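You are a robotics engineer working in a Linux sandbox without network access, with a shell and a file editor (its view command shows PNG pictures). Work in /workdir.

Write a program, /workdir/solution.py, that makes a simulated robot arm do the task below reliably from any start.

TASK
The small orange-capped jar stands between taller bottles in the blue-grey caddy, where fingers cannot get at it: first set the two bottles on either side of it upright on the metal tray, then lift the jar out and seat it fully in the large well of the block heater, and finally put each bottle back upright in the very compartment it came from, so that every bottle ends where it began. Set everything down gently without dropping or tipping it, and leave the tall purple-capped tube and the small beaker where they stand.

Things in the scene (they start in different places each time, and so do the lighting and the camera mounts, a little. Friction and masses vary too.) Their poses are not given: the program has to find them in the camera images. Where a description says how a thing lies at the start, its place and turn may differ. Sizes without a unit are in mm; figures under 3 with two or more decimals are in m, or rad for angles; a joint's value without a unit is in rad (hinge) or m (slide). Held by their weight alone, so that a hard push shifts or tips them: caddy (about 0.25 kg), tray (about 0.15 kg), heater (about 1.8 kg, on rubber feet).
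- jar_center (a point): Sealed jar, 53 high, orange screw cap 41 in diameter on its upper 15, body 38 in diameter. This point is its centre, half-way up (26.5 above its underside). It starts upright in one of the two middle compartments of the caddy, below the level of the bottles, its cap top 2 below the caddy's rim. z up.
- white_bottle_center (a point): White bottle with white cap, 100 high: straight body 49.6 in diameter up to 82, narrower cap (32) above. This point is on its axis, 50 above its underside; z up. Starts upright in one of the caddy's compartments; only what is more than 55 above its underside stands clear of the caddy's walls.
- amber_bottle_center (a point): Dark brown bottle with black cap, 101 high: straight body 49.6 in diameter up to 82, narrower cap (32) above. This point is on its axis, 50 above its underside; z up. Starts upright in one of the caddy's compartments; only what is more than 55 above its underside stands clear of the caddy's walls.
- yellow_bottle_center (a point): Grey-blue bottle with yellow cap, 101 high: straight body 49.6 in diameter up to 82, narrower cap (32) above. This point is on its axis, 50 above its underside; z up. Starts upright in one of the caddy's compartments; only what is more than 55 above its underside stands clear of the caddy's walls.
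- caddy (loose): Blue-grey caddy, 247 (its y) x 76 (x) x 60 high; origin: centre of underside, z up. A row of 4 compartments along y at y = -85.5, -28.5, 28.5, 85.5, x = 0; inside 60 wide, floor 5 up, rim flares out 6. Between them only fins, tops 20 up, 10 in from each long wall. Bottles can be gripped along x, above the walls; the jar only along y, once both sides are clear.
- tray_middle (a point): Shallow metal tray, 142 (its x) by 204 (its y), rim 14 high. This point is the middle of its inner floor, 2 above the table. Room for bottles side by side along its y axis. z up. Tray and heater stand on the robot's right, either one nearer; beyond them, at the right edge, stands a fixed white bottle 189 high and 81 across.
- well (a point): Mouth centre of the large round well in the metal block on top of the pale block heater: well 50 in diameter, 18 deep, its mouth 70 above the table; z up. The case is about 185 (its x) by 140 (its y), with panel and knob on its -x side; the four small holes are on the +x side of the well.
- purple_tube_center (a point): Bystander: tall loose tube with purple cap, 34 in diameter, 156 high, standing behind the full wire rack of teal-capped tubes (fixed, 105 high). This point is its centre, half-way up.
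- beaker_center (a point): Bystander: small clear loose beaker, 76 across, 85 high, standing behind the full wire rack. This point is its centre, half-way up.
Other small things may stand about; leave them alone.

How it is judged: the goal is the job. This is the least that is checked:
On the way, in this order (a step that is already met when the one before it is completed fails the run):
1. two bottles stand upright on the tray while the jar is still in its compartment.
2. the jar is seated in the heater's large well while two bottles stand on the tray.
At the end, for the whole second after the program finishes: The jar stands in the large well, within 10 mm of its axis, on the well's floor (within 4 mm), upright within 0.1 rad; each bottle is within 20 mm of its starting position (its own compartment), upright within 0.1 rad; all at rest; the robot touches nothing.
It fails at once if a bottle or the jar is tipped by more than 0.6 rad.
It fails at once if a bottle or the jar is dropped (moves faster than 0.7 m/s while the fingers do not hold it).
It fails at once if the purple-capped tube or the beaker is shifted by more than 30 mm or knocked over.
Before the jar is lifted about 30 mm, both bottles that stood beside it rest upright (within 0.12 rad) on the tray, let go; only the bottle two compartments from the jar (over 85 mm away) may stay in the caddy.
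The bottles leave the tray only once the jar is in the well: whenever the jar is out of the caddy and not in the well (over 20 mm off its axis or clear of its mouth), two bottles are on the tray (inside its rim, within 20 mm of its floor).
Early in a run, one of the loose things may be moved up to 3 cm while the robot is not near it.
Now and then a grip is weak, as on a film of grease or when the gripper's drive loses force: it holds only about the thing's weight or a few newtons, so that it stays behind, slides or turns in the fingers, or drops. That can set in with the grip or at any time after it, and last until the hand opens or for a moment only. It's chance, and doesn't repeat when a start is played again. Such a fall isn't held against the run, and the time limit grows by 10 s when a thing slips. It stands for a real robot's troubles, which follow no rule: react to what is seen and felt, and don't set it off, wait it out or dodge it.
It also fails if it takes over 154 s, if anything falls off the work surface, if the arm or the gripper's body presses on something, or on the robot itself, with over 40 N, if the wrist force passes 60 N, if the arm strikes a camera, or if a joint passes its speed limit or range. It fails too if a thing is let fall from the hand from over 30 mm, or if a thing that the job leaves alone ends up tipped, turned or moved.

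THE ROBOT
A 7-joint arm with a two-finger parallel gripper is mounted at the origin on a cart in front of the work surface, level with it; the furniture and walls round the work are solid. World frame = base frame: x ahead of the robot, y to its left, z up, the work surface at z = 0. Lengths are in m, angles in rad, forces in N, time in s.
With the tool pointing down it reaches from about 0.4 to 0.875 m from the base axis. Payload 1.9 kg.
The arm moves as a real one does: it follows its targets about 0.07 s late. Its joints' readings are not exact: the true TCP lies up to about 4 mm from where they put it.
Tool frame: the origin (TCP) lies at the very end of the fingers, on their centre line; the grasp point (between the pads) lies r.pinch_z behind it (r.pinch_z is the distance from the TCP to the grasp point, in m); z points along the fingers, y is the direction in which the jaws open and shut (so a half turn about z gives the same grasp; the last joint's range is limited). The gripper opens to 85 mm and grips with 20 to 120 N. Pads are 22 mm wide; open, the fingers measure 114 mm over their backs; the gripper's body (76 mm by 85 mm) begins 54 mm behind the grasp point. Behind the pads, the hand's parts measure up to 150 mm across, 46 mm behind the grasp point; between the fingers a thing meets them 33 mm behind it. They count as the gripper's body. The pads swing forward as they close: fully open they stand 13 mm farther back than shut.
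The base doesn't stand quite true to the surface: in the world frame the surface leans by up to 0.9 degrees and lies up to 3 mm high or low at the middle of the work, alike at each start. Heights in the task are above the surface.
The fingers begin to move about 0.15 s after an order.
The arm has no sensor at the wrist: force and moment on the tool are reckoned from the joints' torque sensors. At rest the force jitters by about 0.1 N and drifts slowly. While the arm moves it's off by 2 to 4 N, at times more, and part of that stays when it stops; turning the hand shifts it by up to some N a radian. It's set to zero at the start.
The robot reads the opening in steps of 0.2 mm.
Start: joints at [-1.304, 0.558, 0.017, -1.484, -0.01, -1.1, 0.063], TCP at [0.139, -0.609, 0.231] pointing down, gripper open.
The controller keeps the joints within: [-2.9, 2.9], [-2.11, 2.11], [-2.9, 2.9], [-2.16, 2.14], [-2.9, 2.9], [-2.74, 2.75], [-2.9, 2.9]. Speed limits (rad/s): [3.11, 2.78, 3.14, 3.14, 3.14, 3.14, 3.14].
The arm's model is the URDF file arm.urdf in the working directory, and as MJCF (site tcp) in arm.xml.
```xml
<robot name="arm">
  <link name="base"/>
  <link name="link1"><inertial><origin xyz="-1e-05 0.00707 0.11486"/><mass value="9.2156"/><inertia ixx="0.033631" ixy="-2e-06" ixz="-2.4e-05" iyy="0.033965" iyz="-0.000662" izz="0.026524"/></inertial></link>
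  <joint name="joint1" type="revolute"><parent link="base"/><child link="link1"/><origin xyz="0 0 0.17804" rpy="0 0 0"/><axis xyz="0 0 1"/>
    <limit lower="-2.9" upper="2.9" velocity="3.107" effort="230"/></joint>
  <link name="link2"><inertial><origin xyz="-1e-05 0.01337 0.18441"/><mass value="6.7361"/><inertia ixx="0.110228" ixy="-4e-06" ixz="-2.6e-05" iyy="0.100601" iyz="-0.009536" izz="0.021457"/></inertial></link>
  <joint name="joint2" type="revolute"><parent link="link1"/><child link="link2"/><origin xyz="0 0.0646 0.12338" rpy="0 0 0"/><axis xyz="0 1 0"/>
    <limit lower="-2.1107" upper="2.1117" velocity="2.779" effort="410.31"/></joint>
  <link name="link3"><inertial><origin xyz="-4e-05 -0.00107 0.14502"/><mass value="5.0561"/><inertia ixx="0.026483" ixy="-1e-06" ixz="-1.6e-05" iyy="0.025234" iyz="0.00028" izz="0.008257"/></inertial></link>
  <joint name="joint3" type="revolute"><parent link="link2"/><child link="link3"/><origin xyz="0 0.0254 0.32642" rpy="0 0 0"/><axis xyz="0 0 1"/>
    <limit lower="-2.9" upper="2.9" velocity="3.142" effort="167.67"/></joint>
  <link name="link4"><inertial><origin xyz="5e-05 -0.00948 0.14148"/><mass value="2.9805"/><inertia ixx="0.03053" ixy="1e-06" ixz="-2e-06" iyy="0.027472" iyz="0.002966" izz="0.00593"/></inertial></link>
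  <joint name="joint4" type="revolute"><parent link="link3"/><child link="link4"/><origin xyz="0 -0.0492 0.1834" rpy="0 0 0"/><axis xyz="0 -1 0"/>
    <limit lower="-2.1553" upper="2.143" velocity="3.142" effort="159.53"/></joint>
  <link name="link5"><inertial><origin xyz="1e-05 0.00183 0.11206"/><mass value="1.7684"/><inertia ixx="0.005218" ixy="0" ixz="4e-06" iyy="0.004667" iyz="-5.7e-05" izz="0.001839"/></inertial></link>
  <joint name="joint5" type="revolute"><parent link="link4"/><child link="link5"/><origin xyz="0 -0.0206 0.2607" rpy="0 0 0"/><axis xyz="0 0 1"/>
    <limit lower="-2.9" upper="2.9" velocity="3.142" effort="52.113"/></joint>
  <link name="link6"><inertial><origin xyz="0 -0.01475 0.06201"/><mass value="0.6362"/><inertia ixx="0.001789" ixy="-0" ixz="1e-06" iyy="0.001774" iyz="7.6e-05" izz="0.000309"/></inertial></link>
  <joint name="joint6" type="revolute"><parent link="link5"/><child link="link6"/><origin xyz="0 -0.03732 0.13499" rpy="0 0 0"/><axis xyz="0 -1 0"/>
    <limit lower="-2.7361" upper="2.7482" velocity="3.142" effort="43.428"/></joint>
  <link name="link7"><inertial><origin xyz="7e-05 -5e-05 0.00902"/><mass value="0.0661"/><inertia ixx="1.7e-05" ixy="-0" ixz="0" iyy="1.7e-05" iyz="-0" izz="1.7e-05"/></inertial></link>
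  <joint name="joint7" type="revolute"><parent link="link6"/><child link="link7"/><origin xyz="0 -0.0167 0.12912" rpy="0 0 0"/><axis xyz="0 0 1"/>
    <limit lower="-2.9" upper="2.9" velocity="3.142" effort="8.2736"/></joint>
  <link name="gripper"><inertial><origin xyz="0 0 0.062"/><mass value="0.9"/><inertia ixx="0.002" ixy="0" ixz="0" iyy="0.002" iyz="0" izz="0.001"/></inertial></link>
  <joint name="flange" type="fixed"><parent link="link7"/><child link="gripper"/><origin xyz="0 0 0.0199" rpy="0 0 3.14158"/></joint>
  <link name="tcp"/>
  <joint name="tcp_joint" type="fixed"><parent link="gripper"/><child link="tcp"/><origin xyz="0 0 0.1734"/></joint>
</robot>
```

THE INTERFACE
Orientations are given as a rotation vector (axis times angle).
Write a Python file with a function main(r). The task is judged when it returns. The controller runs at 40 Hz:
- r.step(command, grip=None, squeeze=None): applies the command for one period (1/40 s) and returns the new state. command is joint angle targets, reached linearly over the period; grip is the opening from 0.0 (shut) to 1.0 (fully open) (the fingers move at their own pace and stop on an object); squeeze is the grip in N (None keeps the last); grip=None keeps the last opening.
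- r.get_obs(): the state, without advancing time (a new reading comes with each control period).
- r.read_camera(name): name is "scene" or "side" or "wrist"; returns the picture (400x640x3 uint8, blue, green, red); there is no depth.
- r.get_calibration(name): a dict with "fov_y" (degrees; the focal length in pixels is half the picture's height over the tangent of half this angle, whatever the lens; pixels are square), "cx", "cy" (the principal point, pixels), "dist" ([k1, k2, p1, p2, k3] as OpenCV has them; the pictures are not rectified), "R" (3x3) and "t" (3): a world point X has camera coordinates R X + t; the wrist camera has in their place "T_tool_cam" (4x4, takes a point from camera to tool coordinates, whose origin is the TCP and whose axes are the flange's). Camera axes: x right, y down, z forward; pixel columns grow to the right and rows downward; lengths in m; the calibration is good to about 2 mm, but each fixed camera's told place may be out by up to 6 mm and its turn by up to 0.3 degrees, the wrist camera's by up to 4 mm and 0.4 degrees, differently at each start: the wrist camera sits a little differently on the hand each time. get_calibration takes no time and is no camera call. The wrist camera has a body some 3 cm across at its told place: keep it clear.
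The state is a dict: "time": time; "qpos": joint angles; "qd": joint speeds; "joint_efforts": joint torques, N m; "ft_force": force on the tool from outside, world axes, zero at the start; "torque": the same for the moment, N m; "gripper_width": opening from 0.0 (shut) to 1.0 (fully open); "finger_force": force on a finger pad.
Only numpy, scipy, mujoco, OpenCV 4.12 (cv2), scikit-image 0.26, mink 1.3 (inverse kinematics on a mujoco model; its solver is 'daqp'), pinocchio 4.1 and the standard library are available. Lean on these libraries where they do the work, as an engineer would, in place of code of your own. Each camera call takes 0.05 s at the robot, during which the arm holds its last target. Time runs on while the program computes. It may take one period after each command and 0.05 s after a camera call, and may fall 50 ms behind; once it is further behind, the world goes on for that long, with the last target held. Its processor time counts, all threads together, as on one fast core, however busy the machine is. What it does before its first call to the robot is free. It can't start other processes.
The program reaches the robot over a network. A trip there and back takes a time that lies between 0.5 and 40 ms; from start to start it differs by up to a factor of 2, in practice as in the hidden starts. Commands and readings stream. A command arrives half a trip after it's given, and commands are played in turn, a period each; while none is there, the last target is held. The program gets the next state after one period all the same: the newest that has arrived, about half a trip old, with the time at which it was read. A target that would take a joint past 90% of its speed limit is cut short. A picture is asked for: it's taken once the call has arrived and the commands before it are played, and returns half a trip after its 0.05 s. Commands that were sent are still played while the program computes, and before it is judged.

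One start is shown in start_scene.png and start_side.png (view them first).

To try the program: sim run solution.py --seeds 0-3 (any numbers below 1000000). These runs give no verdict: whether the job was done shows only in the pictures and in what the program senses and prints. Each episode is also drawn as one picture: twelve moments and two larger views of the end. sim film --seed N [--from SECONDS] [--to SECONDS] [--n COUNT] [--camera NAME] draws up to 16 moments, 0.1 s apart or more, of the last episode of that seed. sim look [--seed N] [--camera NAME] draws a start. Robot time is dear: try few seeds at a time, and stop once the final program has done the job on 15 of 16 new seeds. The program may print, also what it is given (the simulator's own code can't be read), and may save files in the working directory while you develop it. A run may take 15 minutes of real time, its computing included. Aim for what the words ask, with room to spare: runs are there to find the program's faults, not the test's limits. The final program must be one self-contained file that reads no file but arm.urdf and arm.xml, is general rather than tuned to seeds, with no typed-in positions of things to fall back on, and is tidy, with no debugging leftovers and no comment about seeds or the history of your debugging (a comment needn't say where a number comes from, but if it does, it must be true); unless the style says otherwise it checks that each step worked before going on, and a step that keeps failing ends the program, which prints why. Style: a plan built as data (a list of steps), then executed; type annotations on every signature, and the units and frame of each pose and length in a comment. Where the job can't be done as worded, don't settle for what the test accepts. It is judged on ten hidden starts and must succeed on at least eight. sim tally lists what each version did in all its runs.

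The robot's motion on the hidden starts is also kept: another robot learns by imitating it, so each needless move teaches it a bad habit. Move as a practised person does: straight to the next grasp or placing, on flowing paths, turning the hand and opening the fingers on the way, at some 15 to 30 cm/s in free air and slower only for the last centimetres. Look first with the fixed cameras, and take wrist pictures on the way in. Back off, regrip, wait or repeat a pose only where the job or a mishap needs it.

View /workdir/start_scene.png

View /workdir/start_side.png

```bash
cd /workdir; ls -la; cat arm.xml; sim --help; sim run --help; sim look --help; sim film --help; nproc
```

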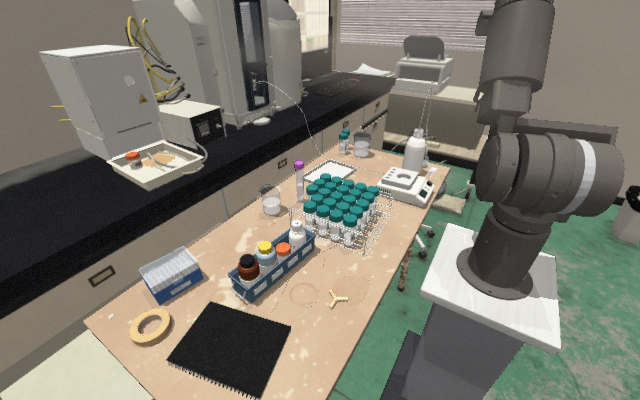

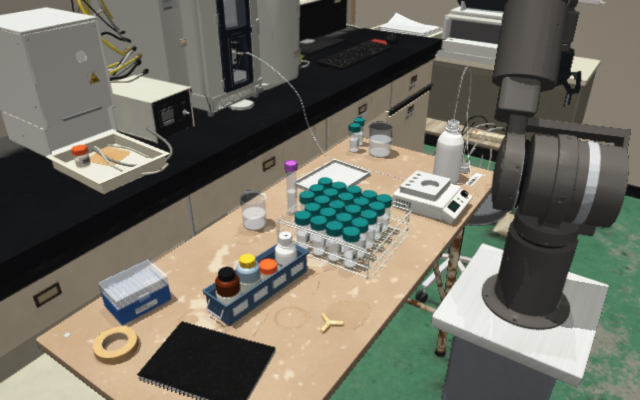

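```text
total 772
drwxr-xr-x  3 agent agent   4096 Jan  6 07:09 .
drwxr-xr-x 23 root  root    4096 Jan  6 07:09 ..
-rw-r--r--  1 agent agent   3485 Jan  1  1970 arm.urdf
-rw-r--r--  1 agent agent   2421 Jan  1  1970 arm.xml
drwxr-xr-x  2 agent agent   4096 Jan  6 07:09 pics
-rw-r--r--  1 agent agent 429157 Jan  1  1970 start_scene.png
-rw-r--r--  1 agent agent 338937 Jan  1  1970 start_side.png
<mujoco model="arm">
  <compiler angle="radian" eulerseq="XYZ"/>
  <worldbody>
    <body name="link1" pos="0 0 0.17804" euler="0 0 0">
      <joint name="joint1" axis="0 0 1" range="-2.9 2.9" armature="7.27"/>
      <inertial pos="-1e-05 0.00707 0.11486" mass="9.2156" fullinertia="0.033631 0.033965 0.026524 -2e-06 -2.4e-05 -0.000662"/>
      <body name="link2" pos="0 0.0646 0.12338" euler="0 0 0">
        <joint name="joint2" axis="0 1 0" range="-2.1107 2.1117" armature="19.7"/>
        <inertial pos="-1e-05 0.01337 0.18441" mass="6.7361" fullinertia="0.110228 0.100601 0.021457 -4e-06 -2.6e-05 -0.009536"/>
        <body name="link3" pos="0 0.0254 0.32642" euler="0 0 0">
          <joint name="joint3" axis="0 0 1" range="-2.9 2.9" armature="4.04"/>
          <inertial pos="-4e-05 -0.00107 0.14502" mass="5.0561" fullinertia="0.026483 0.025234 0.008257 -1e-06 -1.6e-05 0.00028"/>
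          <body name="link4" pos="0 -0.0492 0.1834" euler="0 0 0">
            <joint name="joint4" axis="0 -1 0" range="-2.1553 2.143" armature="2.44"/>
            <inertial pos="5e-05 -0.00948 0.14148" mass="2.9805" fullinertia="0.03053 0.027472 0.00593 1e-06 -2e-06 0.002966"/>
            <body name="link5" pos="0 -0.0206 0.2607" euler="0 0 0">
              <joint name="joint5" axis="0 0 1" range="-2.9 2.9" armature="0.251"/>
              <inertial pos="1e-05 0.00183 0.11206" mass="1.7684" fullinertia="0.005218 0.004667 0.001839 0 4e-06 -5.7e-05"/>
              <body name="link6" pos="0 -0.03732 0.13499" euler="0 0 0">
                <joint name="joint6" axis="0 -1 0" range="-2.7361 2.7482" armature="0.235"/>
                <inertial pos="0 -0.01475 0.06201" mass="0.6362" fullinertia="0.001789 0.001774 0.000309 -0 1e-06 7.6e-05"/>
                <body name="link7" pos="0 -0.0167 0.12912" euler="0 0 0">
                  <joint name="joint7" axis="0 0 1" range="-2.9 2.9" armature="0.0186"/>
                  <inertial pos="7e-05 -5e-05 0.00902" mass="0.0661" fullinertia="1.7e-05 1.7e-05 1.7e-05 -0 0 -0"/>
                  <body name="gripper" pos="0 0 0.0199" euler="0 0 3.14158">
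                    <inertial pos="0 0 0.062" mass="0.9" diaginertia="0.002 0.002 0.001"/>
                    <site name="tcp" pos="0 0 0.1734"/>
                  </body>
                </body>
              </body>
            </body>
          </body>
        </body>
      </body>
    </body>
  </worldbody>
</mujoco>usage: sim [-h] {run,look,film,tally} ...

positional arguments:
  {run,look,film,tally}

options:
  -h, --help            show this help message and exit
usage: sim run [-h] [--seeds SEEDS] [--film] program

positional arguments:
  program

options:
  -h, --help     show this help message and exit
  --seeds SEEDS
  --film
usage: sim look [-h] [--seed SEED] [--camera CAMERA]

options:
  -h, --help       show this help message and exit
  --seed SEED
  --camera CAMERA
usage: sim film [-h] [--seed SEED] [--from START] [--to STOP] [--n N]
                [--camera CAMERA]

options:
  -h, --help       show this help message and exit
  --seed SEED
  --from START
  --to STOP
  --n N
  --camera CAMERA
4
```

```bash
cd /workdir; for s in 0 1 2 3 4 5; do sim look --seed $s; done; sim look --seed 0 --camera wrist; sim look --seed 0 --camera side; ls pics; cat arm.urdf | tail -5; python -c "import sys;print(sys.version)"; pip list 2>/dev/null
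```

```text
picture: /workdir/pics/look_1.png
picture: /workdir/pics/look_2.png
picture: /workdir/pics/look_3.png
picture: /workdir/pics/look_4.png
picture: /workdir/pics/look_5.png
picture: /workdir/pics/look_6.png
picture: /workdir/pics/look_7.png
picture: /workdir/pics/look_8.png
look_1.png
look_2.png
look_3.png
look_4.png
look_5.png
look_6.png
look_7.png
look_8.png
  <link name="gripper"><inertial><origin xyz="0 0 0.062"/><mass value="0.9"/><inertia ixx="0.002" ixy="0" ixz="0" iyy="0.002" iyz="0" izz="0.001"/></inertial></link>
  <joint name="flange" type="fixed"><parent link="link7"/><child link="gripper"/><origin xyz="0 0 0.0199" rpy="0 0 3.14158"/></joint>
  <link name="tcp"/>
  <joint name="tcp_joint" type="fixed"><parent link="gripper"/><child link="tcp"/><origin xyz="0 0 0.1734"/></joint>
</robot>3.13.15 (main, Aug  5 2026, 12:25:43) [GCC 15.3.0]
```

```bash
cd /workdir; python -c "
import cv2,numpy as np
ims=[cv2.imread(f'pics/look_{i}.png') for i in range(1,9)]
print([i.shape for i in ims])
cv2.imwrite('m.png',np.vstack([np.hstack(ims[i:i+2]) for i in range(0,8,2)]))
"
```

View /workdir/m.png

```text
[(400, 640, 3), (400, 640, 3), (400, 640, 3), (400, 640, 3), (400, 640, 3), (400, 640, 3), (400, 640, 3), (400, 640, 3)]
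```

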